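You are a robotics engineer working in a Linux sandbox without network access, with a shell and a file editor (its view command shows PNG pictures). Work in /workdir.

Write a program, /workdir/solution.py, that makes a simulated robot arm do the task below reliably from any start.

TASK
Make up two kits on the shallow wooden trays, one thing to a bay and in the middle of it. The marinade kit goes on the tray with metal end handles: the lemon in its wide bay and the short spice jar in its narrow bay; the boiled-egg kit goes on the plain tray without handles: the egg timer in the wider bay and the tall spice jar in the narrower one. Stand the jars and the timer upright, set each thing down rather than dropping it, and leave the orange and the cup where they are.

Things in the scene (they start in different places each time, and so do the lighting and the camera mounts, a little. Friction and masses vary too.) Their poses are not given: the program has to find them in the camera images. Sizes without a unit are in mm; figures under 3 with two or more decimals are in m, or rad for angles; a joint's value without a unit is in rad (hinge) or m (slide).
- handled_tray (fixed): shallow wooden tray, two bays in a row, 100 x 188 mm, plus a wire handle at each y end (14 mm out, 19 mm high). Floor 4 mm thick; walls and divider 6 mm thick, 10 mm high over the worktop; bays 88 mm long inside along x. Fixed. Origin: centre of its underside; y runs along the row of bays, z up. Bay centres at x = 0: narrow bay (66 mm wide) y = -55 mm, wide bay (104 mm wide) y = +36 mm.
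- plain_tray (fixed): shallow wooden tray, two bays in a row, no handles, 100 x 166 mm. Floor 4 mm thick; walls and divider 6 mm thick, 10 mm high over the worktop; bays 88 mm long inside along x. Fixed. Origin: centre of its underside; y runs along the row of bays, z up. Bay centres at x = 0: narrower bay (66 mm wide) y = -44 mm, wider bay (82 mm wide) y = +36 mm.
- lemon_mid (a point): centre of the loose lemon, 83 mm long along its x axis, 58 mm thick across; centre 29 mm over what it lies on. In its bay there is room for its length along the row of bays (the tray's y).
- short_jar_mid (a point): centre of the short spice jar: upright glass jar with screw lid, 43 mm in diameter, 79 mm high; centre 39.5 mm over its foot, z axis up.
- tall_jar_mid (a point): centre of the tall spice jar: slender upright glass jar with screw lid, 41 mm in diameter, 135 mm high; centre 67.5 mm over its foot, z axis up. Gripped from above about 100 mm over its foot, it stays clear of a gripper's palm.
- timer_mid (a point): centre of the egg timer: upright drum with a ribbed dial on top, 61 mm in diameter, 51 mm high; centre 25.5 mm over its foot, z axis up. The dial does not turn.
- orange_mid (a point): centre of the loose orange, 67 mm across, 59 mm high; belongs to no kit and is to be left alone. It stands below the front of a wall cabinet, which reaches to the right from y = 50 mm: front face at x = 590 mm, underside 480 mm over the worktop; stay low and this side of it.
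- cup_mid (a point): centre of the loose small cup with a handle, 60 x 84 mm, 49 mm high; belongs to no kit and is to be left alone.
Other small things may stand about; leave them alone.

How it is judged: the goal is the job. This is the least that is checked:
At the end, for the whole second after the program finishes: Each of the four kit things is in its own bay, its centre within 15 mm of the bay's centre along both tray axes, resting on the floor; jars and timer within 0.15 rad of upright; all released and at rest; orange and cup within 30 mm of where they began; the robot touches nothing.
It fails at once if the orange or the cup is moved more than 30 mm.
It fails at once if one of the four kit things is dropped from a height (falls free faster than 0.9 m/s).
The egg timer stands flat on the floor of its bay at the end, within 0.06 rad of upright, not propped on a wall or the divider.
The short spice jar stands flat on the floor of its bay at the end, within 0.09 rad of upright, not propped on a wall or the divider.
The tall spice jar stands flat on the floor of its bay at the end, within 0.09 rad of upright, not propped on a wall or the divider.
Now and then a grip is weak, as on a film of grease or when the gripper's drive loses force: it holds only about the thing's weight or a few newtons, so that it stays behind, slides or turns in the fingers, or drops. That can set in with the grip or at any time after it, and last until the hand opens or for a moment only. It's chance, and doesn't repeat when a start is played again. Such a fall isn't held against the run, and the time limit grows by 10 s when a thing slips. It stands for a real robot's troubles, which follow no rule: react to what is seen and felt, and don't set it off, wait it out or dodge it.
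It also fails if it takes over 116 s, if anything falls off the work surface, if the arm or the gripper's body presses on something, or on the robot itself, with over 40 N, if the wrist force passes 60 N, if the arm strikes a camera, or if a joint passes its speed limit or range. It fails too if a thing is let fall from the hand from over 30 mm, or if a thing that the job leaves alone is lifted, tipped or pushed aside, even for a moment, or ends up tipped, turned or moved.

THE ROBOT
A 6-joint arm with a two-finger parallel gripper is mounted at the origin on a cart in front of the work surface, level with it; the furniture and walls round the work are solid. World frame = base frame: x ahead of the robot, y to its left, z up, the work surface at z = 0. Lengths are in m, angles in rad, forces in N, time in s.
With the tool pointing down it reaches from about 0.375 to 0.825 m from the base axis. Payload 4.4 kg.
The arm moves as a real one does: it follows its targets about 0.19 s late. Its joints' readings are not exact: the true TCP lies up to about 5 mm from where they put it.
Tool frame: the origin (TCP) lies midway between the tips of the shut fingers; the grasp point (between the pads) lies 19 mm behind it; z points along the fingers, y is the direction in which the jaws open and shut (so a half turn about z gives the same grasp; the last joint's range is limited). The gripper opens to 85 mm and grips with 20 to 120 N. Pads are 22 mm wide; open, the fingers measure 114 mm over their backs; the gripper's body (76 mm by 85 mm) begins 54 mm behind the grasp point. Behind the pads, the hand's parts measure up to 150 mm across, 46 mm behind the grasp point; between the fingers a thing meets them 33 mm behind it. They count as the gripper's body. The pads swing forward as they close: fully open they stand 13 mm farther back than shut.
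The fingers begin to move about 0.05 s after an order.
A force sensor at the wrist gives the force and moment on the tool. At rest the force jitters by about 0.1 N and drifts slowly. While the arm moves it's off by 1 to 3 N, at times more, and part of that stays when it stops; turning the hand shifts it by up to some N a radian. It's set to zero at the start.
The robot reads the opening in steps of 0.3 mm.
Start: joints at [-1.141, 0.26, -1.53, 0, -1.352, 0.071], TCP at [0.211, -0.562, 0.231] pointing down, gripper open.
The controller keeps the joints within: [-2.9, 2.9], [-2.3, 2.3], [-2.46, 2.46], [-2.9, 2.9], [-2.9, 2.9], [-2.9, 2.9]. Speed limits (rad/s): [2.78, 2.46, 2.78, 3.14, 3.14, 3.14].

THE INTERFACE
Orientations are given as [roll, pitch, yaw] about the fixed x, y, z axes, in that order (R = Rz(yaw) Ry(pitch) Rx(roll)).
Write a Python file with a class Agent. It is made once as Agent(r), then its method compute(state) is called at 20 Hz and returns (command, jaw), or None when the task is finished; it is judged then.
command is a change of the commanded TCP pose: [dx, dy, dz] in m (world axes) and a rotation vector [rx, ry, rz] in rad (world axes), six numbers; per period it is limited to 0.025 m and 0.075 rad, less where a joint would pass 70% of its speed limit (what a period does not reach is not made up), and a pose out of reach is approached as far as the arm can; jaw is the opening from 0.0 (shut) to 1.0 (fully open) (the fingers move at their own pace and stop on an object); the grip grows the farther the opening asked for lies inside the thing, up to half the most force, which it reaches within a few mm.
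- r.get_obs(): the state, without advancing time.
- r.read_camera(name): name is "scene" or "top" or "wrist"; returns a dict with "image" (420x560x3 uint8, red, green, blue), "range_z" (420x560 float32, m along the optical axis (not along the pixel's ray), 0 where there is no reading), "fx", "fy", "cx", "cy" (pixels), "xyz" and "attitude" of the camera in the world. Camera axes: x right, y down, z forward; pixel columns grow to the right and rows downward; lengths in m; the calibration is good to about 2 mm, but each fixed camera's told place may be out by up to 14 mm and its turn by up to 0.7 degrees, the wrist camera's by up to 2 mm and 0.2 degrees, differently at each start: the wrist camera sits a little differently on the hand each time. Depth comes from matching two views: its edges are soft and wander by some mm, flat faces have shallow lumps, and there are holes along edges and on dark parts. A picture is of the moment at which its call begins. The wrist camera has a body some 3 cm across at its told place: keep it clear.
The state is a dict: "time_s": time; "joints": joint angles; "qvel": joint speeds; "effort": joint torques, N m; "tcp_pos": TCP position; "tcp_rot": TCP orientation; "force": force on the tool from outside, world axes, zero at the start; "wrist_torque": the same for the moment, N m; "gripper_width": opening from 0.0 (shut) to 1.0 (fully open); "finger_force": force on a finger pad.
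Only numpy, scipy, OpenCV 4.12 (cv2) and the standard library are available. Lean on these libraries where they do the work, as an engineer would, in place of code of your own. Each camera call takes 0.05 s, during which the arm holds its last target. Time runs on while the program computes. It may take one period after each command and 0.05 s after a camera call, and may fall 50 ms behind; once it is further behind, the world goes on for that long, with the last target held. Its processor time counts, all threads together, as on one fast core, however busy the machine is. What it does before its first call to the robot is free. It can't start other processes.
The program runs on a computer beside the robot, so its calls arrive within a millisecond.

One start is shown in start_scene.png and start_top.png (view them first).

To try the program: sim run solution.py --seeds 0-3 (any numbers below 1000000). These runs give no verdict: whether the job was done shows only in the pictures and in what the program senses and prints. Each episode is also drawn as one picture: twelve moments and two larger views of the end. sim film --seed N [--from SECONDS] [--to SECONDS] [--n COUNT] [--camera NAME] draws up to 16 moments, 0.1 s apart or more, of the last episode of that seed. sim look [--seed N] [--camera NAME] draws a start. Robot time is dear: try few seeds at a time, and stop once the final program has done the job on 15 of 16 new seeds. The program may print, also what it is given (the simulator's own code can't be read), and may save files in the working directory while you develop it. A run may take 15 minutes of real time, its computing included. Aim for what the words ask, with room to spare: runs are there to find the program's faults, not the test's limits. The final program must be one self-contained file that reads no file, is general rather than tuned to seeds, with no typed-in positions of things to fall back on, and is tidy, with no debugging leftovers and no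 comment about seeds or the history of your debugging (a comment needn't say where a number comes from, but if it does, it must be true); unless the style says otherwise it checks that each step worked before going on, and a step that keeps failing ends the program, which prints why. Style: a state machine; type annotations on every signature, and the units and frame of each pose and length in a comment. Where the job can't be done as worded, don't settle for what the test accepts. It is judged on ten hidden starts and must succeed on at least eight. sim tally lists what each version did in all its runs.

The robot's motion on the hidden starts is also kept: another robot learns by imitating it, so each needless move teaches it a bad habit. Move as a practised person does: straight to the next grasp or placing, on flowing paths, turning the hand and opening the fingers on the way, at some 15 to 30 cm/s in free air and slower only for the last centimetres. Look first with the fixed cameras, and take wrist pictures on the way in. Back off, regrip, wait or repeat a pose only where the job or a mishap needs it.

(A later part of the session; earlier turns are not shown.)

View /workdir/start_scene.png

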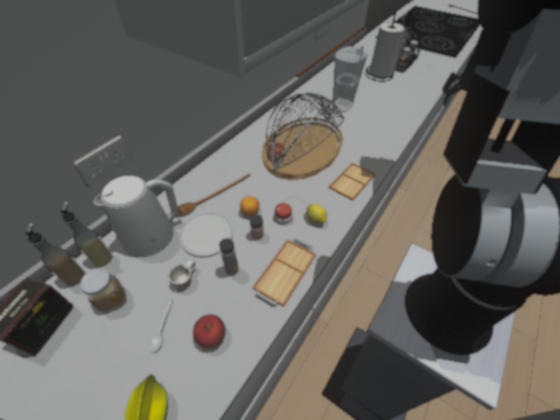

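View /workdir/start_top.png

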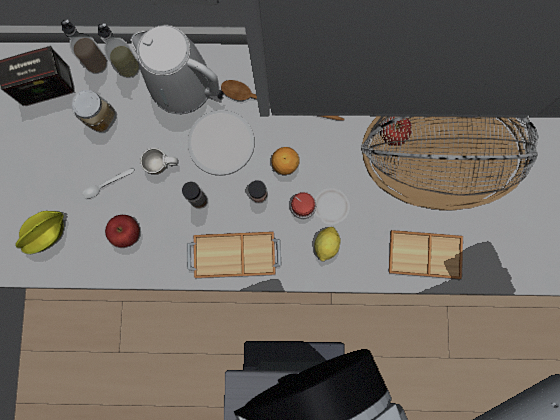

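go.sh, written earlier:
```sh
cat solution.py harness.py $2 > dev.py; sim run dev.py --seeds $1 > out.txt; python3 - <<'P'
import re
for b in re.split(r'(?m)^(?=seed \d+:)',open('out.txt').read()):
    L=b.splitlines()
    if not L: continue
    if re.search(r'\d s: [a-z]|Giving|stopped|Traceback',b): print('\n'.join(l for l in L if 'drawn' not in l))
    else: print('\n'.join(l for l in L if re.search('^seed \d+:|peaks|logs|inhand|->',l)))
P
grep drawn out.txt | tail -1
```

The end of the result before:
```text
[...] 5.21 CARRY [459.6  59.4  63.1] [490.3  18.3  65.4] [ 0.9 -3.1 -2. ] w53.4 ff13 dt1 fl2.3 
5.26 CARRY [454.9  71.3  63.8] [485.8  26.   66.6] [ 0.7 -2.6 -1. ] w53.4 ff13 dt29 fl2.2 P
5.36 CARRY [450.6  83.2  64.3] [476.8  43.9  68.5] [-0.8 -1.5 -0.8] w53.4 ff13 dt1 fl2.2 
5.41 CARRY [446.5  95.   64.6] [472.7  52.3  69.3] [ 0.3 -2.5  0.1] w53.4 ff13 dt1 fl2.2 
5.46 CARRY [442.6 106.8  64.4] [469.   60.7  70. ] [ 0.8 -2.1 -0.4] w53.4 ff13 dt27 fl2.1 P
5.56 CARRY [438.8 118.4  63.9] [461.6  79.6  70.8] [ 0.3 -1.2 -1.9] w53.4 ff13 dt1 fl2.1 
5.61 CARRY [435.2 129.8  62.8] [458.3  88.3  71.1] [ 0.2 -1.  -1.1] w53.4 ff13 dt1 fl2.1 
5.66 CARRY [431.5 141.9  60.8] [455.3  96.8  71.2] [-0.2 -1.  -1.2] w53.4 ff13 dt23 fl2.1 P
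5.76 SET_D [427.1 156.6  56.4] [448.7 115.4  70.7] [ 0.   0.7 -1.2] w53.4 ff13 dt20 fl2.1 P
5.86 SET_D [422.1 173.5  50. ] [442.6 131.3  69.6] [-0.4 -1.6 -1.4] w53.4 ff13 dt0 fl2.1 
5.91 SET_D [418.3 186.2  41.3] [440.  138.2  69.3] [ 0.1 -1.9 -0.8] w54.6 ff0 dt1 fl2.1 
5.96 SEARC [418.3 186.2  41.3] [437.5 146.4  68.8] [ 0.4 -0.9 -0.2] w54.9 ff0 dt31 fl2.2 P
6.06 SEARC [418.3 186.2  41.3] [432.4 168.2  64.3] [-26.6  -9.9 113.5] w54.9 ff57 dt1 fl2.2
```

```bash
cd /workdir && python3 show.py 59582 3.2 5.3; cat show.py harness.py inj.py go.sh replay.py; python3 show.py 03513 26 33
```

```text
3.21 REACH [521.2 -34.3  20.1] [513.5 -36.8  41.7] [ 1.5 -3.  -1. ] w85.1 ff0 dt1 fl2.1 
3.26 REACH [521.2 -34.3  18.4] [514.5 -35.4  35. ] [ 1.8 -3.6 -0.5] w85.1 ff0 dt2 fl2.1 
3.31 REACH [521.2 -34.3  17.3] [515.3 -34.9  29.7] [ 1.4 -2.9 -1.3] w85.1 ff0 dt1 fl2.1 
3.36 REACH [521.2 -34.3  16.7] [516.4 -34.8  25.7] [ 2.  -3.9 -0.5] w85.1 ff0 dt0 fl2.1 
3.41 REACH [521.2 -34.3  16. ] [517.5 -34.8  23. ] [ 1.3 -3.5 -0.2] w85.1 ff0 dt1 fl2.1 
3.46 REACH [521.2 -34.3  15.6] [518.8 -34.8  21.3] [ 1.7 -3.5  0.2] w85.1 ff0 dt1 fl2.1 
3.51 REACH [521.2 -34.3  15.6] [519.9 -34.7  20.3] [ 2.1 -3.3  0.1] w85.1 ff0 dt1 fl2.1 
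3.56 REACH [521.2 -34.3  15.6] [520.8 -34.7  19.6] [ 1.8 -3.4  0.2] w85.1 ff0 dt1 fl2.1 
3.61 GRIP [521.2 -34.3  15.6] [521.4 -34.7  19.2] [ 1.8 -3.4  0. ] w85.1 ff0 dt1 fl2.1 
3.66 GRIP [521.2 -34.3  15.6] [521.8 -34.7  18.9] [ 1.8 -3.3  0.1] w85.1 ff0 dt2 fl2.1 
3.71 GRIP [521.2 -34.3  15.6] [521.9 -34.7  18.6] [ 1.7 -3.1  0.2] w79.4 ff0 dt1 fl2.1 
3.76 GRIP [521.2 -34.3  15.6] [522.  -34.7  18.2] [ 1.8 -3.4 -0. ] w72.9 ff0 dt1 fl2.1 
3.81 GRIP [521.2 -34.3  15.6] [521.9 -34.7  17.9] [ 1.9 -3.4 -0.2] w66.0 ff0 dt1 fl2.1 
3.86 GRIP [521.2 -34.3  15.6] [521.8 -34.7  17.5] [ 1.8 -3.6 -0.1] w59.7 ff0 dt1 fl2.1 
3.91 GRIP [521.2 -34.3  15.6] [521.7 -34.7  17.2] [ 2.  -2.5  0.5] w59.1 ff0 dt1 fl2.1 
3.96 GRIP [521.2 -34.3  15.6] [521.6 -34.7  16.9] [ 1.9 -2.6  0.8] w58.2 ff0 dt1 fl2.1 
4.01 GRIP [521.2 -34.3  15.6] [521.5 -34.7  16.7] [ 2.1 -2.9  0.9] w57.3 ff0 dt1 fl2.1 
4.06 GRIP [521.2 -34.3  15.6] [521.5 -34.7  16.5] [ 2.1 -1.8  4.4] w56.7 ff3 dt1 fl2.1 
4.11 LIFT [521.2 -34.3  16.9] [521.6 -34.7  16.6] [-2.2  0.6 13.8] w56.1 ff11 dt71 fl2.1 
4.16 LIFT [521.2 -34.3  19. ] [521.7 -34.7  16.7] [-9.2  2.8 23.6] w55.5 ff22 dt1 fl2.1 
4.21 LIFT [521.2 -34.3  22.7] [521.8 -34.7  16.7] [-10.    2.8  22.9] w55.5 ff22 dt1 fl2.1 
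4.26 LIFT [521.2 -34.3  26.7] [521.8 -34.7  16.7] [-10.    2.8  22.9] w55.5 ff22 dt1 fl2.1 
4.31 LIFT [521.2 -34.3  30.7] [521.8 -34.7  16.7] [-10.1   2.8  22.9] w55.5 ff22 dt1 fl2.1 
4.36 LIFT [521.2 -34.3  34.7] [521.6 -34.7  16.8] [-0.8  1.2  7.9] w55.5 ff22 dt0 fl2.1 
4.41 LIFT [521.2 -34.3  38.7] [521.  -34.7  17.6] [ 1.7 -3.3 -1. ] w55.5 ff22 dt1 fl2.1 
4.46 LIFT [521.2 -34.3  42.6] [519.8 -34.7  19.6] [ 1.2 -3.2 -1. ] w55.5 ff22 dt1 fl2.1 
4.51 LIFT [521.2 -34.3  46. ] [519.1 -34.8  23. ] [ 1.6 -2.9 -1.7] w54.0 ff63 dt1 fl2.1 
4.56 CARRY [518.2 -30.8  50.5] [519.4 -34.8  27.6] [ 1.6 -3.5 -1.2] w54.0 ff63 dt18 fl2.4 P
4.66 CARRY [510.2 -21.3  54. ] [521.7 -34.7  38.7] [ 1.5 -2.7 -0.1] w53.1 ff59 dt20 fl2.4 P
4.76 CARRY [504.6 -14.5  55.4] [523.3 -33.6  48.1] [ 1.8 -3.6 -0.9] w53.1 ff21 dt1 fl2.4 
4.81 CARRY [497.3  -5.2  56.7] [524.2 -31.9  52.1] [ 1.3 -3.2 -0.9] w53.4 ff14 dt1 fl2.4 
4.86 CARRY [490.2   4.5  57.9] [524.2 -28.6  55.6] [ 2.2 -3.7 -1.7] w53.4 ff13 dt25 fl2.4 P
4.96 CARRY [483.2  14.6  59.1] [517.2 -17.4  59.5] [ 1.8 -2.8 -0.6] w53.4 ff13 dt1 fl2.4 
5.01 CARRY [476.5  25.3  60.2] [511.8 -11.4  60.7] [ 0.7 -3.1 -0.8] w53.4 ff13 dt1 fl2.4 
5.06 CARRY [470.4  36.4  61.3] [506.4  -4.9  61.8] [ 0.9 -5.  -0.3] w53.4 ff13 dt32 fl2.3 P
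5.16 CARRY [464.7  47.7  62.3] [495.2  10.7  64.1] [ 0.8 -3.4 -0.6] w53.4 ff13 dt2 fl2.3 
5.21 CARRY [459.6  59.4  63.1] [490.3  18.3  65.4] [ 0.9 -3.1 -2. ] w53.4 ff13 dt1 fl2.3 
5.26 CARRY [454.9  71.3  63.8] [485.8  26.   66.6] [ 0.7 -2.6 -1. ] w53.4 ff13 dt29 fl2.2 P
from lib import *
import sys
for l in rd(sys.argv[1]):
    if float(sys.argv[2])<=l['time_s']<=float(sys.argv[3]): print('%.2f'%l['time_s'],l['phase'][:5],(l['cmd']*1000).round(1),(l['tcp_pos']*1000).round(1),l['force'].round(1),'w%.1f ff%.0f dt%.0f fl%.1f'%(l['gripper_width']*85,l['finger_force'],l['dt']*1000,l['floor']*1000),'P'*len(l['pics']))

import pickle as _pk, time as _tm
np.set_printoptions(precision=4,suppress=True,linewidth=170)
class _Rec:
    def __init__(s,r): s.r=r; s.pics=[]
    def get_obs(s): return s.r.get_obs()
    def read_camera(s,n):
        o=s.r.get_obs(); c=s.r.read_camera(n); e=dict(c); e['range_z']=(c['range_z'].clip(0,6)*1e4).astype('u2'); e['image']=cv2.imencode('.jpg',c['image'],[1,96])[1]; s.pics.append((n,o,e)); return c
_Base=Agent
class Agent(_Base):
    def __init__(s,r):
        s.rec=_Rec(r); super().__init__(s.rec); s.tag=None
    def enter(s,p):
        if p is not s.phase and p.name not in ('CHOOSE','GRIP','CARRY','SET_DOWN','WITHDRAW'):
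            t=s.target
            extra=''
            if t: extra=f"{t.solid.kind.name} c={t.solid.centre.round(3)} ax={t.solid.axis.round(2)} tcp={s.arm.pose.pos.round(3)} yaw={Rotation.from_matrix(s.arm.pose.rot).as_euler('xyz').round(2)} w={s.arm.opening:.4f} ff={s.arm.grip_force:.0f}"
            print(f'{s.arm.time:.2f} {p.name} {extra}')
        if p is Phase.CHOOSE and s.phase is Phase.RELEASE and not s.target.placed or p is Phase.DONE:
            for t in ([s.target] if p is Phase.CHOOSE else s.things):
                print('     ->',t.solid.kind.name,'err',(t.solid.centre-s.seat(t).centre)*1000//1,'axis',t.solid.axis.round(2),t.placed,t.lost)
        if False:
            if any(x is None or abs(x[0]).max()>2 for x in s.sl): print('     inhand',[None if x is None else (x[0][[0,2]].round(1).tolist(),round(x[1],2)) for x in s.sl])
            s.sl.clear()
        super().enter(p)
    def watch_load(s,v):
        x=super().watch_load(v)
        s.seen=None if x is None else ((x.centre-s.load.centre)*1000,angle(x.axis,s.load.axis))
        s.sl.append(s.seen); return x
    sl=[]
    def compute(s,st):
        if s.tag is None:
            s.tag=f"/workdir/logs/{_tm.time_ns()}.pkl"; s.f=open(s.tag,'wb'); print(s.tag)
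        t0=_tm.process_time(); c=super().compute(st); dt=_tm.process_time()-t0
        d=dict(st); d.update(phase=s.phase.name,cmd=s.arm.ordered.pos,jaw=s.arm.jaw,dt=dt,goal=s.goal.pos,floor=s.floor,pics=s.rec.pics,
          things=[(t.solid.centre,t.solid.axis,t.refined,t.lost,t.placed) for t in s.things],trays=[(t.pose,t.base,t.refined) for t in s.trays.values()],
          target=s.things.index(s.target) if s.target and False else (s.target.solid.kind.name if s.target else None),load=(s.load.centre,s.load.axis) if s.load else None)
        s.rec.pics=[]
        if s.f.tell()>6e7: s.n=getattr(s,'n',0)+1; s.f=open(s.tag+str(s.n),'wb')
        _pk.dump(d,s.f); s.f.flush()
        return c

_B1=Agent
class Agent(_B1):
    mg=None
    def compute(s,st):
        c=super().compute(st)
        if s.clutter is None: return c
        if s.mg is None: s.mg=np.ones(4); s.ref=s.rec.r.read_camera('scene')
        p=s.arm.pose; ld=s.load if s.arm.holding else None
        g=Space(s.clutter,[],s.floor,ld).gaps(p,s.arm.opening)[0]
        oth=[t.solid for t in s.things if t is not s.target and not t.lost and np.linalg.norm((t.solid.centre-p.pos)[:2])>.045]
        g2=Space(s.clutter,oth,s.floor,ld).gaps(p,s.arm.opening)[0]
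        s.mg=np.minimum(s.mg,[g[1:-18].min(),g2[1:-18].min(),g[-18:-12].min(),g[-12:-8].min()])
        if c is None:
            print('     -> min gaps mm clutter/things/cabinet/wall',(s.mg*1000).round())
            a,b=[View(x,p,.085,0.,np.zeros(3)) for x in (s.ref,s.rec.r.read_camera('scene'))]
            out=[]
            for ix in clusters(a,a.height<.12):
                m=a.points[ix].mean(0)
                if len(ix)>100 and s.clutter.distance(m[None])[0]<.03 and -.1<m[1]<.45 and m[0]<.7:
                    f=lambda v:(v.points[(np.linalg.norm(v.points[:,:2]-m[:2],axis=1)<.055)&(v.height>.028)&(v.height<.08)]).mean(0)
                    out.append((m[:2].round(2).tolist(),round(float(np.linalg.norm(f(a)-f(b)))*1000,1)))
            print('     -> bystanders moved mm',out)
        return c

_B2=Agent
class Agent(_B2):
    rng=None; t0=None; until=-1
    def compute(s,st):
        c=super().compute(st)
        if c is None: return c
        if s.rng is None: s.rng=np.random.default_rng(int(abs(s.things[0].solid.centre[0])*1e6)); s.done=set()
        n=s.target.solid.kind.name
        if s.phase in (Phase.CARRY,Phase.SET_DOWN) and n not in s.done:
            if s.t0 is None: s.t0=s.rng.uniform(.15,.95)
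            so=s.load.to_world(s.arm.pose)
            if s.arm.move.covered/s.arm.move.arc[-1]>s.t0 and so.centre[2]-so.kind.rest_height<.047:
                s.done.add(n); s.t0=None; s.until=s.arm.time+.3; s.j=s.arm.opening+s.load.kind.give+.0008
                print('   INJECT %.2f'%s.arm.time,n,so.centre)
        if s.arm.time<s.until and s.arm.holding: return c[0],s.j/STROKE
        return c
cat solution.py harness.py $2 > dev.py; sim run dev.py --seeds $1 > out.txt; python3 - <<'P'
import re
for b in re.split(r'(?m)^(?=seed \d+:)',open('out.txt').read()):
    L=b.splitlines()
    if not L: continue
    if re.search(r'\d s: [a-z]|Giving|TIP|stopped|Traceback',b): print('\n'.join(l for l in L if 'drawn' not in l))
    else: print('\n'.join(l for l in L if re.search('^seed \d+:|peaks|logs|inhand|->',l)))
P
grep drawn out.txt | tail -1
from lib import *
import solution as S
def agent(tag,t):
    L=rd(tag)
    class R:
        def get_obs(s): return s.st
        def read_camera(s,n): return s.c
    r=R();r.st=L[0];r.c=dec(L[0]['pics'][0][2]);a=S.Agent(r);a.survey()
    l=[l for l in L if l['time_s']<=t][-1]
    r.st=l;a.arm.read(l);a.arm.ordered=a.arm.pose;a.floor=l['floor'];a.arm.jaw=l['jaw']
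    s0=a.trays['plain'].pose.copy()
    for th,x in zip(a.things,l['things']): th.solid=S.Solid(th.solid.kind,x[0],x[1]);th.refined,th.lost,th.placed=x[2:];th.attempts=1
    for tr,x in zip(a.trays.values(),l['trays']): tr.pose,tr.base,tr.refined=x
    a.clutter.shift=(a.trays['plain'].pose-s0)*[1,1,0]
    a.target=[t for t in a.things if t.solid.kind.name==l['target']][0]
    return a,r,L
def diag(a):
    th=a.target;so=th.solid;sp=a.space(th);print(so.centre,so.axis)
    P,c=S.grasp_options(so,a.seat(th),a.floor)
    for i in range(len(c)):
        g,m=sp.gaps(P[i],so.kind.opening);k=np.argmin(g[1:]/m[1:])+1
        pl,pc=S.rank_places(sp,so.to_tool(P[i]),P[i],a.seat(th));g2,_=sp.gaps(pl[0],so.kind.opening);k2=np.argmin(g2[1:]/m[1:])+1
        print(i,'z',P.rot[i][:,2].round(2),'x',P.rot[i][:,0].round(2),'q',S.solve_arm(P[i])[0].round(2),'h %.3f worst %d %.3f'%(g[0],k,g[k]),'turn %.2f rim %.2f'%(S.turning(a.arm.ordered,P[i:i+1])[0],S.rim_cost(P[i:i+1],so.kind.opening,list(a.trays.values()))[0]),'place %.2f %d %.3f'%(pc[0],k2,g2[k2]))
26.01 CARRY [514.9  58.   77.8] [549.4  82.8  73. ] [-0.   0.7 -0.7] w41.8 ff61 dt1 fl1.6 
26.06 CARRY [502.4  42.9  81.4] [546.   79.7  75.4] [ 0.5  1.  -0.3] w41.8 ff61 dt1 fl1.6 
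26.11 CARRY [493.   25.8  85.2] [539.7  75.1  76.6] [ 0.8  1.6 -1. ] w41.8 ff61 dt18 fl1.5 P
26.21 CARRY [488.3  13.5  88. ] [522.3  60.3  78.6] [ 0.3  0.5 -1.3] w41.8 ff61 dt1 fl1.5 
26.26 CARRY [483.   -5.6  92.2] [514.   51.9  80.7] [-0.7  0.3 -0.7] w41.8 ff61 dt1 fl1.5 
26.31 CARRY [479.2 -25.   96.3] [506.9  42.4  83.7] [-1.   0.7 -0.6] w41.8 ff61 dt17 fl1.4 P
26.41 CARRY [477.2 -38.1  98.9] [495.9  19.2  91.1] [-1.4 -1.3 -0.9] w41.8 ff61 dt1 fl1.4 
26.46 CARRY [474.3 -57.8 102.8] [492.1   7.5  94.8] [ 0.2 -0.3 -0.1] w41.8 ff61 dt1 fl1.4 
26.51 CARRY [471.3 -77.5 106.3] [489.   -4.5  98.1] [-0.   0.6  0.9] w41.8 ff61 dt17 fl1.3 P
26.61 CARRY [469.  -90.6 108.5] [483.8 -31.3 103.8] [-1.7 -1.2 -0.8] w41.8 ff61 dt3 fl1.3 
26.66 CARRY [ 465.5 -110.3  111.6] [481.6 -44.  106.1] [ 0.4 -0.1 -1.5] w41.8 ff61 dt0 fl1.3 
26.71 CARRY [ 461.7 -130.   114.4] [479.3 -56.7 108. ] [ 0.2 -0.5 -0.9] w41.8 ff61 dt18 fl1.3 P
26.81 CARRY [ 459.1 -143.2  116.1] [473.1 -83.9 110.9] [ 0.  -2.9 -0.8] w41.8 ff61 dt1 fl1.3 
26.86 CARRY [ 455.3 -162.9  118.4] [469.6 -96.5 111.9] [ 0.2 -0.9 -0.8] w41.8 ff61 dt1 fl1.3 
26.91 CARRY [ 451.5 -182.7  120.3] [ 465.6 -108.9  112.6] [ 1.6  1.1 -1. ] w41.8 ff61 dt18 fl1.4 P
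27.01 CARRY [ 449.1 -196.   121.4] [ 457.6 -135.4  114.3] [-0.  -0.7  0.3] w41.8 ff61 dt1 fl1.4 
27.06 CARRY [ 445.6 -215.9  122.5] [ 455.1 -148.1  116.2] [ 0.7 -0.8 -1. ] w41.8 ff61 dt1 fl1.4 
27.11 CARRY [ 442.  -235.8  122.7] [ 453.2 -160.8  118.9] [-1.2  0.4 -0.5] w41.8 ff61 dt17 fl1.4 P
27.21 CARRY [ 439.6 -249.   122.1] [ 449.7 -188.4  124.3] [-0.3 -1.5 -0.2] w41.8 ff61 dt1 fl1.4 
27.26 CARRY [ 435.7 -268.7  119.6] [ 448.  -201.4  126.1] [-1.3  1.  -0.8] w41.8 ff61 dt1 fl1.4 
27.31 CARRY [ 431.2 -287.5  114.5] [ 445.8 -214.2  127. ] [-0.6  1.6 -0.8] w41.8 ff61 dt16 fl1.4 P
27.41 CARRY [ 428.2 -298.2  109.7] [ 440.8 -241.5  126.8] [-0.3 -0.2 -1. ] w41.8 ff61 dt1 fl1.4 
27.46 CARRY [ 424.  -311.4  100.7] [ 437.9 -254.   125.6] [ 0.1  0.1 -0.5] w41.8 ff61 dt1 fl1.4 
27.51 SET_D [ 420.5 -321.    90. ] [ 434.3 -265.9  123.5] [-0.4 -0.4  0.3] w41.8 ff61 dt18 fl1.4 P
27.61 SET_D [ 418.7 -325.5   81.9] [ 427.4 -289.2  116.1] [-0.2 -1.6 -0.9] w41.8 ff61 dt1 fl1.4 
27.66 SET_D [ 417.1 -329.5   69.9] [ 424.5 -298.9  110.9] [ 0.1 -0.8 -0.6] w42.4 ff10 dt1 fl1.4 
27.71 SET_D [ 416.5 -330.8   60.6] [ 422.  -307.2  105. ] [-0.1 -1.  -0.9] w42.7 ff9 dt14 fl1.5 P
27.81 SET_D [ 416.4 -330.9   56.1] [ 417.9 -320.    90.2] [-0.2 -0.5 -0.7] w42.7 ff9 dt1 fl1.5 
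27.86 SET_D [ 416.3 -330.9   51.1] [ 416.5 -323.9   82.4] [-0.7 -0.9 -1.2] w42.7 ff9 dt1 fl1.5 
27.91 SET_D [ 416.3 -330.9   47.6] [ 415.9 -326.7   74.9] [ 0.2 -1.  -1.6] w42.7 ff9 dt17 fl1.6 P
28.01 SET_D [ 416.3 -330.9   46. ] [ 416.1 -329.2   61.8] [-0.5 -0.8 -1.3] w42.7 ff9 dt1 fl1.6 
28.06 SET_D [ 416.2 -331.    44.1] [ 416.3 -329.6   56.9] [-0.6  0.2  0.1] w44.5 ff0 dt2 fl1.6 
28.11 SET_D [ 416.3 -331.1   43. ] [ 416.7 -330.    53.3] [-0.9 -0.2 -0.6] w44.8 ff0 dt18 fl1.6 P
28.21 SET_D [ 416.4 -331.3   42.9] [ 418.1 -331.1   49.4] [-0.2  0.1 -0. ] w44.8 ff0 dt1 fl1.6 
28.26 SET_D [ 416.8 -332.    43.6] [ 418.7 -331.7   48.6] [-0.5 -0.2  0.4] w44.8 ff0 dt2 fl1.6 
28.31 RELEA [ 416.8 -332.    49.2] [ 419.1 -332.2   48.2] [-5.  -1.5  6.8] w42.7 ff6 dt2 fl1.6 
28.36 RELEA [ 416.8 -332.    49.2] [ 419.  -332.5   48. ] [-5.7 -0.3  9. ] w42.7 ff6 dt3 fl1.6 
28.41 RELEA [ 416.8 -332.    49.2] [ 419.  -332.7   47.9] [-0.2 -0.2  0.8] w48.7 ff0 dt1 fl1.6 
28.46 RELEA [ 416.8 -332.    49.2] [ 418.9 -332.9   47.9] [-0.2 -0.3  0.5] w55.8 ff0 dt1 fl1.6 
28.51 RELEA [ 416.8 -332.    49.2] [ 418.8 -333.    47.9] [-0.1  0.   0.6] w63.0 ff0 dt1 fl1.6 
28.56 REACH [ 416.8 -332.    50.5] [ 418.7 -333.1   47.9] [-0.2  0.   0.4] w70.2 ff0 dt98 fl1.6 P
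28.66 REACH [ 416.8 -332.    52.5] [ 417.9 -332.7   47.9] [-0.2 -0.2  0.5] w74.1 ff0 dt1 fl1.6 
28.71 REACH [ 416.8 -332.    56.5] [ 417.3 -332.4   47.9] [-0.3 -0.   0.3] w74.1 ff0 dt1 fl1.6 
28.76 REACH [ 416.8 -331.9   62.2] [ 416.6 -332.    47.9] [ 0.1 -0.2  0.1] w74.1 ff0 dt1 fl1.6 
28.81 REACH [ 416.2 -330.7   73.7] [ 415.8 -331.5   48.5] [-0.   0.1 -0.3] w74.1 ff0 dt1 fl1.6 
28.86 REACH [ 415.3 -327.7   84. ] [ 414.8 -330.8   49.9] [ 0.1 -0.5 -0.3] w74.1 ff0 dt22 fl1.6 P
28.96 REACH [ 414.8 -325.    88.4] [ 412.3 -329.2   57. ] [-0.8 -0.3 -0. ] w74.1 ff0 dt1 fl1.6 
29.01 REACH [ 414.5 -321.7   90.9] [ 411.8 -328.8   62.6] [-0.6 -0.   0.1] w74.1 ff0 dt1 fl1.6 
29.06 REACH [ 414.4 -317.4   92.1] [ 411.4 -328.5   69.5] [-0.2 -0.6  0.2] w74.1 ff0 dt1 fl1.6 
29.11 REACH [ 414.3 -308.1   91.1] [ 411.7 -328.5   77. ] [-0.2 -0.6 -0.1] w74.1 ff0 dt2 fl1.6 
29.16 REACH [ 413.9 -295.6   87.3] [ 413.1 -328.1   84.6] [-0.3 -0.2  0.2] w74.1 ff0 dt22 fl1.5 P
29.26 REACH [ 413.3 -286.1   83.1] [ 418.8 -325.    97.1] [-0.2 -1.1  0.9] w76.1 ff0 dt2 fl1.5 
29.31 REACH [ 412.8 -277.8   77.7] [ 420.7 -321.3  100. ] [ 0.7 -1.2  1.6] w81.5 ff0 dt1 fl1.5 
29.36 REACH [ 412.3 -270.4   70.8] [ 420.6 -315.1  100.1] [-0.4 -0.2  2. ] w84.8 ff0 dt1 fl1.5 
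29.41 REACH [ 411.5 -261.3   58.3] [ 418.8 -306.5   97.7] [-1.5  1.   1.5] w85.1 ff0 dt1 fl1.5 
29.46 REACH [ 410.8 -256.4   46. ] [ 417.7 -297.8   93.5] [0.8 0.4 1.1] w85.1 ff0 dt21 fl1.5 P
29.56 REACH [ 410.6 -255.1   39.2] [ 416.5 -281.2   81.7] [ 1.4 -0.   0.4] w85.1 ff0 dt3 fl1.5 
29.61 REACH [ 410.7 -254.6   33.8] [ 415.6 -274.4   75.1] [ 0.1  0.8 -0. ] w85.1 ff0 dt0 fl1.5 
29.66 REACH [ 410.8 -254.4   29.7] [ 415.6 -269.3   68.7] [ 1.4  0.7 -0.1] w85.1 ff0 dt2 fl1.5 
29.71 REACH [ 411.1 -254.3   25.2] [ 415.6 -265.5   62.4] [0.8 0.7 0.4] w85.1 ff0 dt1 fl1.5 
29.76 REACH [ 411.3 -254.2   23. ] [ 415.7 -263.    56. ] [0.6 0.5 0.5] w85.1 ff0 dt1 fl1.5 
29.81 REACH [ 411.4 -254.2   21.3] [ 415.6 -261.2   49.2] [ 0.9  1.  -0.1] w85.1 ff0 dt2 fl1.5 
29.86 REACH [ 411.4 -254.2   20.1] [ 414.7 -259.7   42.4] [-0.1  0.5 -0.6] w85.1 ff0 dt1 fl1.5 
29.91 REACH [ 411.4 -254.2   19.4] [ 413.6 -258.5   36.3] [-0.3  0.3 -1.1] w85.1 ff0 dt2 fl1.5 
29.96 REACH [ 411.4 -254.2   18.8] [ 412.8 -257.8   31.4] [ 0.1 -0.1 -0.5] w85.1 ff0 dt2 fl1.5 
30.01 REACH [ 411.4 -254.2   18.3] [ 412.3 -257.4   27.8] [ 0.6  0.2 -0.5] w85.1 ff0 dt2 fl1.5 
30.06 REACH [ 411.4 -254.2   18.3] [ 412.3 -257.2   25.3] [ 0.5  0.1 -0. ] w85.1 ff0 dt1 fl1.5 
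30.11 REACH [ 411.4 -254.2   18.3] [ 412.4 -256.9   23.7] [ 0.5 -0.2 -0.3] w85.1 ff0 dt1 fl1.5 
30.16 REACH [ 411.4 -254.2   18.3] [ 412.4 -256.6   22.6] [ 0.8  0.2 -0. ] w85.1 ff0 dt2 fl1.5 
30.21 REACH [ 411.4 -254.2   18.3] [ 412.4 -256.2   22. ] [0.5 0.7 0. ] w85.1 ff0 dt1 fl1.5 
30.26 GRIP [ 411.4 -254.2   18.3] [ 412.4 -255.9   21.6] [0.6 0.3 0.2] w85.1 ff0 dt1 fl1.5 
30.31 GRIP [ 411.4 -254.2   18.3] [ 412.5 -255.6   21.4] [0.4 0.4 0.2] w85.1 ff0 dt2 fl1.5 
30.36 GRIP [ 411.4 -254.2   18.3] [ 412.5 -255.5   21.2] [0.5 0.3 0.4] w79.4 ff0 dt1 fl1.5 
30.41 GRIP [ 411.4 -254.2   18.3] [ 412.6 -255.4   21.1] [0.5 0.4 0.4] w72.9 ff0 dt1 fl1.5 
30.46 GRIP [ 411.4 -254.2   18.3] [ 412.4 -255.2   20.8] [-0.3  0.1  1. ] w66.0 ff0 dt1 fl1.5 
30.51 LIFT [ 411.4 -254.2   19.5] [ 412.4 -255.1   20.6] [-0.4  4.2 41.2] w60.3 ff43 dt56 fl1.5 
30.56 LIFT [ 411.4 -254.2   21.6] [ 412.4 -255.    20.5] [-0.5  6.3 55.9] w60.0 ff46 dt1 fl1.5 
30.61 LIFT [ 411.4 -254.2   25.3] [ 412.5 -254.9   20.5] [-1.9  5.6 55.2] w60.0 ff46 dt1 fl1.5 
30.66 LIFT [ 411.4 -254.2   29.3] [ 412.5 -254.9   20.4] [-2.3  5.3 55.2] w60.0 ff46 dt1 fl1.5 
30.71 LIFT [ 411.4 -254.2   33.3] [ 412.5 -254.9   20.5] [-2.3  5.3 54.6] w60.0 ff46 dt1 fl1.5 
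30.76 LIFT [ 411.4 -254.2   37.3] [ 412.5 -254.9   20.7] [-1.1  2.2 32. ] w60.0 ff46 dt1 fl1.5 
30.81 LIFT [ 411.4 -254.2   41.3] [ 411.7 -254.5   21.4] [ 0.8 -0.  -2.6] w59.7 ff47 dt2 fl1.5 
30.86 LIFT [ 411.4 -254.2   45.3] [ 410.2 -253.7   23. ] [ 0.9  0.  -1.3] w59.7 ff47 dt1 fl1.5 
30.91 LIFT [ 411.4 -254.1   48.8] [ 408.8 -253.    25.6] [ 0.5 -0.1 -1.8] w59.7 ff47 dt1 fl1.5 
30.96 CARRY [ 411.1 -250.3   52.9] [ 407.7 -252.5   29.1] [ 0.1  0.1 -1.7] w59.1 ff65 dt18 fl1.4 P
31.06 SET_D [ 410.2 -241.2   53.8] [ 407.3 -252.3   38. ] [ 0.7  0.  -1.5] w59.1 ff65 dt21 fl1.4 P
31.16 SET_D [ 409.8 -238.2   53.9] [ 408.5 -252.    46.5] [ 0.2  0.2 -1.7] w59.1 ff65 dt1 fl1.4 
31.21 SET_D [ 408.8 -236.9   54.2] [ 409.9 -251.2   50. ] [ 0.2 -0.4 -1. ] w60.9 ff22 dt1 fl1.4 
31.26 SET_D [ 407.1 -237.4   53.4] [ 412.2 -249.4   53.3] [ 0.7 -0.4 -1. ] w60.9 ff21 dt22 fl1.4 P
31.36 SET_D [ 405.7 -237.9   50.9] [ 416.3 -244.4   58.2] [ 1.6  0.4 -0.9] w61.2 ff15 dt1 fl1.4 
31.41 SET_D [ 404.3 -238.8   44.2] [ 415.9 -241.9   58.8] [ 1.6  0.5 -0.6] w61.2 ff15 dt1 fl1.4 
31.46 SET_D [ 404.  -238.4   36.9] [ 413.9 -239.9   58. ] [ 1.1  0.8 -0.7] w61.2 ff15 dt15 fl1.4 P
31.56 SET_D [ 404.  -238.1   33.4] [ 407.6 -236.8   53.6] [-0.2  1.1 -0.5] w61.2 ff15 dt1 fl1.4 
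31.61 SET_D [ 403.9 -237.8   29.4] [ 407.1 -236.6   51. ] [ 0.7  0.1 -0.7] w61.2 ff15 dt1 fl1.4 
31.66 SET_D [ 403.9 -237.8   26.6] [ 407.3 -236.7   47.9] [ 1.3  0.5 -0.3] w61.2 ff15 dt17 fl1.4 P
31.76 SET_D [ 403.9 -237.7   25.3] [ 406.7 -236.4   39.6] [ 1.4 -0.2 -1.4] w61.2 ff15 dt2 fl1.4 
31.81 SET_D [ 403.9 -237.7   23.7] [ 405.6 -236.    35.1] [ 0.9  1.  -1.9] w61.2 ff15 dt1 fl1.4 
31.86 SET_D [ 403.9 -237.7   22.3] [ 404.5 -235.8   31. ] [ 1.   0.2 -1.5] w61.2 ff15 dt18 fl1.4 P
31.96 SET_D [ 403.9 -237.7   21.5] [ 403.  -235.8   24.9] [ 0.9  0.7 -1.7] w61.2 ff15 dt1 fl1.4 
32.01 SET_D [ 403.9 -237.7   20.3] [ 402.7 -236.    23.4] [ 0.9  0.6 -1.8] w61.2 ff15 dt2 fl1.4 
32.06 SET_D [ 403.9 -237.7   19.5] [ 402.8 -236.6   22.6] [ 0.6  0.6 -1.7] w61.2 ff15 dt1 fl1.4 
32.11 SET_D [ 403.9 -237.7   18.7] [ 403.3 -237.2   22.4] [ 1.   0.2 -1.1] w61.2 ff15 dt1 fl1.4 
32.16 SET_D [ 403.9 -237.7   17.9] [ 403.9 -237.6   22.3] [ 1.   0.3 -1.4] w61.2 ff15 dt1 fl1.4 
32.21 SET_D [ 403.9 -237.7   17.1] [ 404.5 -237.9   22.2] [ 1.2  0.4 -1.1] w61.2 ff15 dt2 fl1.4 
32.26 SET_D [ 403.9 -237.7   16.3] [ 404.9 -238.2   21.9] [ 1.2  0.3 -0.8] w61.2 ff15 dt1 fl1.4 
32.31 SET_D [ 403.9 -237.7   15.5] [ 405.  -238.3   21.3] [ 1.2  0.3 -0.8] w61.2 ff15 dt1 fl1.4 
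32.36 RELEA [ 403.9 -237.7   21.4] [ 405.  -238.4   20.4] [-0.2  1.2 16.3] w61.2 ff16 dt1 fl1.4 
32.41 RELEA [ 403.9 -237.7   21.4] [ 404.6 -238.4   19.6] [-1.7  2.1 20.6] w61.2 ff13 dt1 fl1.4 
32.46 RELEA [ 403.9 -237.7   21.4] [ 404.4 -238.4   18.7] [1.3 0.5 0.7] w66.9 ff0 dt1 fl1.4 
32.51 RELEA [ 403.9 -237.7   21.4] [ 404.3 -238.3   18.5] [0.8 0.4 0.4] w73.8 ff0 dt1 fl1.4 
32.56 WITHD [ 403.9 -237.7   22.7] [ 404.3 -238.3   18.5] [0.9 0.5 0.3] w80.3 ff0 dt74 fl1.4 P
32.66 WITHD [ 403.9 -237.7   24.8] [ 404.3 -238.3   18.5] [1.  0.4 0.2] w85.1 ff0 dt1 fl1.4 
32.71 WITHD [ 403.9 -237.7   28.8] [ 403.9 -238.1   18.7] [0.7 0.5 0.2] w85.1 ff0 dt1 fl1.4 
32.76 WITHD [ 403.9 -237.7   34.5] [ 403.1 -237.8   19.3] [1.3 0.2 0.2] w85.1 ff0 dt1 fl1.4 
32.81 WITHD [ 403.9 -237.7   41.7] [ 402.5 -237.5   20.4] [ 1.3  0.5 -0.2] w85.1 ff0 dt1 fl1.4 
32.86 WITHD [ 403.9 -237.7   50.5] [ 401.8 -237.2   22.5] [ 0.8  0.5 -0.5] w85.1 ff0 dt1 fl1.4 
32.91 WITHD [ 403.9 -237.7   60.6] [ 400.8 -236.7   25.6] [ 0.6  0.5 -0.7] w85.1 ff0 dt0 fl1.4 
32.96 WITHD [ 403.9 -237.7   69.5] [ 399.7 -236.2   30. ] [ 0.9  0.7 -1.2] w85.1 ff0 dt1 fl1.4
```

```bash
cd /workdir && grep -n "firm_opening" solution.py; grep -B3 -A40 "11616" out.txt | head -70; cat pv.py ed.py
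```

```bash
cd /workdir && python3 -c "
from replay import *
a,r,L=agent('11616',1e3)
diag(a)
l=[l for l in L if l['pics']][-1]
import cv2
cv2.imwrite('v.png',dec(l['pics'][0][2])['image'][...,::-1])
"
```

```text
929:        self.firm_opening = STROKE  # m at which the present load was last held with the full grip
945:            self.firm_opening = self.opening
960:        self.jaw, self.eased_at = self.firm_opening + 0.6 * give, self.time
1342:            self.last_held, arm.firm_opening = arm.pose, arm.opening - thing.solid.kind.give
seed 51: ran (29.33 s, 1.83 s of it while the program computed)
  peaks (forces smoothed over 0.04 s; joint_speed as a share of its limit): {'wrist_N': 28.98, 'joint_speed': 0.29}
  printed:
    /workdir/logs/1799224101221211616.pkl
    0.00 REACH short jar c=[ 0.426 -0.044  0.04 ] ax=[0. 0. 1.] tcp=[ 0.211 -0.561  0.231] yaw=[ 3.14  0.   -1.21] w=0.0851 ff=0
    3.94 LIFT short jar c=[ 0.431 -0.057  0.039] ax=[0. 0. 1.] tcp=[ 0.431 -0.057  0.035] yaw=[-3.14 -0.   -1.05] w=0.0424 ff=11
       INJECT 5.74 short jar [ 0.4287 -0.3177  0.0853]
    5.9 s: the short jar has moved in the fingers.
    6.04 RELEASE short jar c=[ 0.428 -0.348  0.035] ax=[0. 0. 1.] tcp=[ 0.428 -0.348  0.055] yaw=[ 3.14  0.   -0.79] w=0.0448 ff=0
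    6.29 REACH lemon c=[ 0.535 -0.028  0.028] ax=[-0.96  0.28  0.  ] tcp=[ 0.428 -0.349  0.052] yaw=[ 3.14 -0.   -0.78] w=0.0720 ff=0
    9.26 LIFT lemon c=[ 0.538 -0.025  0.031] ax=[-0.95  0.31  0.  ] tcp=[ 0.539 -0.026  0.015] yaw=[-3.14 -0.   -0.32] w=0.0561 ff=11
       INJECT 11.21 lemon [ 0.4544 -0.2382  0.0736]
    11.5 s: the lemon has moved in the fingers.
    11.56 RELEASE lemon c=[ 0.438 -0.25   0.027] ax=[0.08 1.   0.  ] tcp=[ 0.437 -0.256  0.024] yaw=[ 3.14  0.   -1.65] w=0.0594 ff=0
    11.81 REACH egg timer c=[0.546 0.11  0.025] ax=[0. 0. 1.] tcp=[ 0.435 -0.258  0.022] yaw=[ 3.14 -0.   -1.65] w=0.0845 ff=0
    14.81 LIFT egg timer c=[0.544 0.109 0.024] ax=[0. 0. 1.] tcp=[0.544 0.109 0.007] yaw=[-3.14 -0.   -1.57] w=0.0573 ff=15
       INJECT 15.81 egg timer [0.4979 0.138  0.0713]
    16.0 s: the egg timer has moved in the fingers.
    16.46 RELEASE egg timer c=[0.426 0.174 0.025] ax=[0. 0. 1.] tcp=[0.426 0.173 0.028] yaw=[ 3.14 -0.   -1.57] w=0.0567 ff=0
         -> egg timer err [  0. -18.   1.] axis [-0.02  0.12  0.99] False True
    16.71 SEARCH egg timer c=[0.426 0.157 0.031] ax=[-0.02  0.12  0.99] tcp=[0.424 0.173 0.027] yaw=[ 3.14 -0.   -1.57] w=0.0824 ff=0
    17.06 REACH egg timer c=[0.426 0.157 0.031] ax=[-0.01  0.12  0.99] tcp=[0.425 0.174 0.03 ] yaw=[-3.14 -0.   -1.57] w=0.0851 ff=0
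    18.26 LIFT egg timer c=[0.426 0.157 0.031] ax=[-0.01  0.12  0.99] tcp=[0.426 0.154 0.013] yaw=[-3.13 -0.12 -1.57] w=0.0579 ff=9
    20.06 RELEASE egg timer c=[0.425 0.175 0.028] ax=[-0. -0.  1.] tcp=[0.425 0.174 0.009] yaw=[-3.14 -0.   -1.57] w=0.0579 ff=14
    20.31 REACH tall jar c=[0.556 0.209 0.068] ax=[0. 0. 1.] tcp=[0.424 0.173 0.006] yaw=[ 3.14 -0.   -1.57] w=0.0836 ff=0
    22.91 LIFT tall jar c=[0.554 0.211 0.068] ax=[0. 0. 1.] tcp=[0.555 0.211 0.092] yaw=[-3.14 -0.   -1.57] w=0.0406 ff=11
       INJECT 23.51 tall jar [0.552  0.2099 0.092 ]
    23.8 s: the tall jar has moved in the fingers.
    24.0 s: the tall jar slipped out of the fingers.
    23.96 SEARCH tall jar c=[0.538 0.203 0.069] ax=[-0.01 -0.    1.  ] tcp=[0.51  0.168 0.142] yaw=[-3.14  0.   -1.57] w=0.0358 ff=0
    Giving up at 26.4 s: there is no clear way to fetch the tall jar.
         -> min gaps mm clutter/things/cabinet/wall [22. 20. 15. 31.]
         -> bystanders moved mm [([0.45, 0.4], 0.8), ([0.61, 0.33], 1.1), ([0.62, 0.02], 18.2)]
seed 52: ran (29.84 s, 0.49 s of it while the program computed)
  peaks (forces smoothed over 0.04 s; joint_speed as a share of its limit): {'wrist_N': 30.92, 'joint_speed': 0.44}
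  printed:
    /workdir/logs/1799224101325927222.pkl
    0.00 REACH lemon c=[ 0.448 -0.061  0.028] ax=[-0.88  0.48  0.  ] tcp=[ 0.211 -0.561  0.231] yaw=[-3.14  0.   -1.21] w=0.0851 ff=0
    3.85 LIFT lemon c=[ 0.441 -0.057  0.03 ] ax=[-0.93  0.36  0.  ] tcp=[ 0.442 -0.057  0.015] yaw=[-3.14 -0.   -0.37] w=0.0561 ff=13
       INJECT 4.70 lemon [ 0.4424 -0.071   0.0706]
    5.0 s: the lemon slipped out of the fingers.
    5.05 SEARCH lemon c=[ 0.441 -0.088  0.07 ] ax=[-0.79  0.61 -0.  ] tcp=[ 0.441 -0.111  0.062] yaw=[-3.13 -0.01 -0.86] w=0.0576 ff=0
    6.60 REACH lemon c=[ 0.379 -0.12   0.027] ax=[0.32 0.95 0.  ] tcp=[ 0.435 -0.14   0.06 ] yaw=[ 3.14 -0.   -1.08] w=0.0851 ff=0
    8.79 LIFT lemon c=[ 0.379 -0.122  0.026] ax=[0.5  0.87 0.  ] tcp=[ 0.381 -0.123  0.012] yaw=[-3.14 -0.   -2.09] w=0.0585 ff=8
from replay import *
import sys
tag=sys.argv[1];o=[]
for t in map(float,sys.argv[2:]):
    a,r,L=agent(tag,t);l=[l for l in L if l['time_s']<=t and l['pics']][-1]
    for n,st,c in l['pics']:
        r.st=st;r.c=dec(c);v=a.picture(n);k=a.target.solid.kind
        us=v.height>.02;P=v.points[us];un=a.clutter.distance(P)>2*v.tolerance
        for so in a.space(a.target).solids: un&=so.distance(P)>1.5*v.tolerance
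        us[us]=un;G=S.clusters(v,us);im=r.c['image'][...,::-1].copy()
        print(l['time_s'],n,k.name,st['tcp_pos'],[(t.solid.centre.round(2),t.lost) for t in a.things])
        f=a.locate(v,a.target);print('  FOUND',f and (f.centre,f.axis))
        for ix in G:
            px=v.pixels(v.points[ix])[0].round().astype(int);im[px[:,1].clip(0,419),px[:,0].clip(0,559)]=np.random.randint(0,255,3)
            print('  cl',len(ix),v.points[ix].mean(0),'col %.2f'%S.has_colour(v.colours[ix],k.colour).mean())
            for g in S.guesses(k,v.points[ix],v.floor,True):
                s=S.fit_free(g,v.points[ix],.07);print('     ',s.centre,s.axis.round(2),np.round(v.evidence(s),2),'expl %.2f'%(abs(s.distance(v.points[ix]))<v.tolerance).mean(),'res %.2f'%(1e3*abs(s.distance(v.points[ix])).mean()),'top %.2f'%S.top_end_score(v,ix,s))
        cv2.putText(im,'%.1f'%l['time_s'],(5,20),0,.7,(0,255,255),2);o.append(im)
o+=[o[0]*0]*(-len(o)%3)
cv2.imwrite('v.png',np.vstack([np.hstack(o[i:i+3]) for i in range(0,len(o),3)]))
s=open('/workdir/solution.py').read()
def rep(a,b):
    global s
    assert s.count(a)==1,(s.count(a),a)
    s=s.replace(a,b)
def between(a,b,new):
    global s
    assert s.count(a)==1,a
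    i=s.index(a);j=s.index(b,i) if b else len(s)
    s=s[:i]+new+s[j:]
def save(): open('/workdir/solution.py','w').write(s)
```

```text
[0.5825 0.0311 0.0217] [-0.7856 -0.6187 -0.008 ]
0 z [ 0.65  0.51 -0.56] x [-0.44 -0.35 -0.83] q [-0.56  0.4  -2.18  1.5  -0.9   0.68] h 0.009 worst 1 0.030 turn 0.15 rim 0.00 place 0.20 36 0.025
1 z [ 0.55  0.43 -0.71] x [-0.56 -0.44 -0.7 ] q [-0.41  0.27 -2.18  1.25 -0.71  1.06] h 0.012 worst 1 0.032 turn 0.13 rim 0.00 place 0.20 36 0.019
2 z [ 0.43  0.34 -0.84] x [-0.66 -0.52 -0.55] q [-0.24  0.21 -2.14  0.87 -0.6   1.55] h 0.012 worst 1 0.032 turn 0.11 rim 0.00 place 0.19 36 0.016
3 z [ 0.29  0.23 -0.93] x [-0.73 -0.57 -0.37] q [-0.09  0.22 -2.07  0.45 -0.62  2.04] h 0.011 worst 1 0.030 turn 0.09 rim 0.00 place 0.17 36 0.014
4 z [ 0.14  0.11 -0.98] x [-0.77 -0.61 -0.18] q [ 0.02  0.3  -1.96  0.16 -0.74  2.38] h 0.010 worst 1 0.027 turn 0.09 rim 0.00 place 0.17 36 0.015
5 z [ 0.65  0.51 -0.56] x [0.44 0.35 0.83] q [-0.56  0.4  -2.18  1.5  -0.9  -2.46] h 0.012 worst 3 0.030 turn 2.29 rim 0.00 place 0.20 1 0.061
6 z [ 0.55  0.43 -0.71] x [0.56 0.44 0.7 ] q [-0.41  0.27 -2.18  1.25 -0.71 -2.09] h 0.012 worst 3 0.032 turn 2.28 rim 0.00 place 0.20 1 0.062
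7 z [ 0.43  0.34 -0.84] x [0.66 0.52 0.55] q [-0.24  0.21 -2.14  0.87 -0.6  -1.59] h 0.012 worst 3 0.032 turn 2.26 rim 0.00 place 0.19 1 0.063
8 z [ 0.29  0.23 -0.93] x [0.73 0.57 0.37] q [-0.09  0.22 -2.07  0.45 -0.62 -1.1 ] h 0.011 worst 3 0.030 turn 2.24 rim 0.00 place 0.17 11 0.053
9 z [ 0.14  0.11 -0.98] x [0.77 0.61 0.18] q [ 0.02  0.3  -1.96  0.16 -0.74 -0.76] h 0.010 worst 3 0.027 turn 0.22 rim 0.00 place 0.16 11 0.034
```

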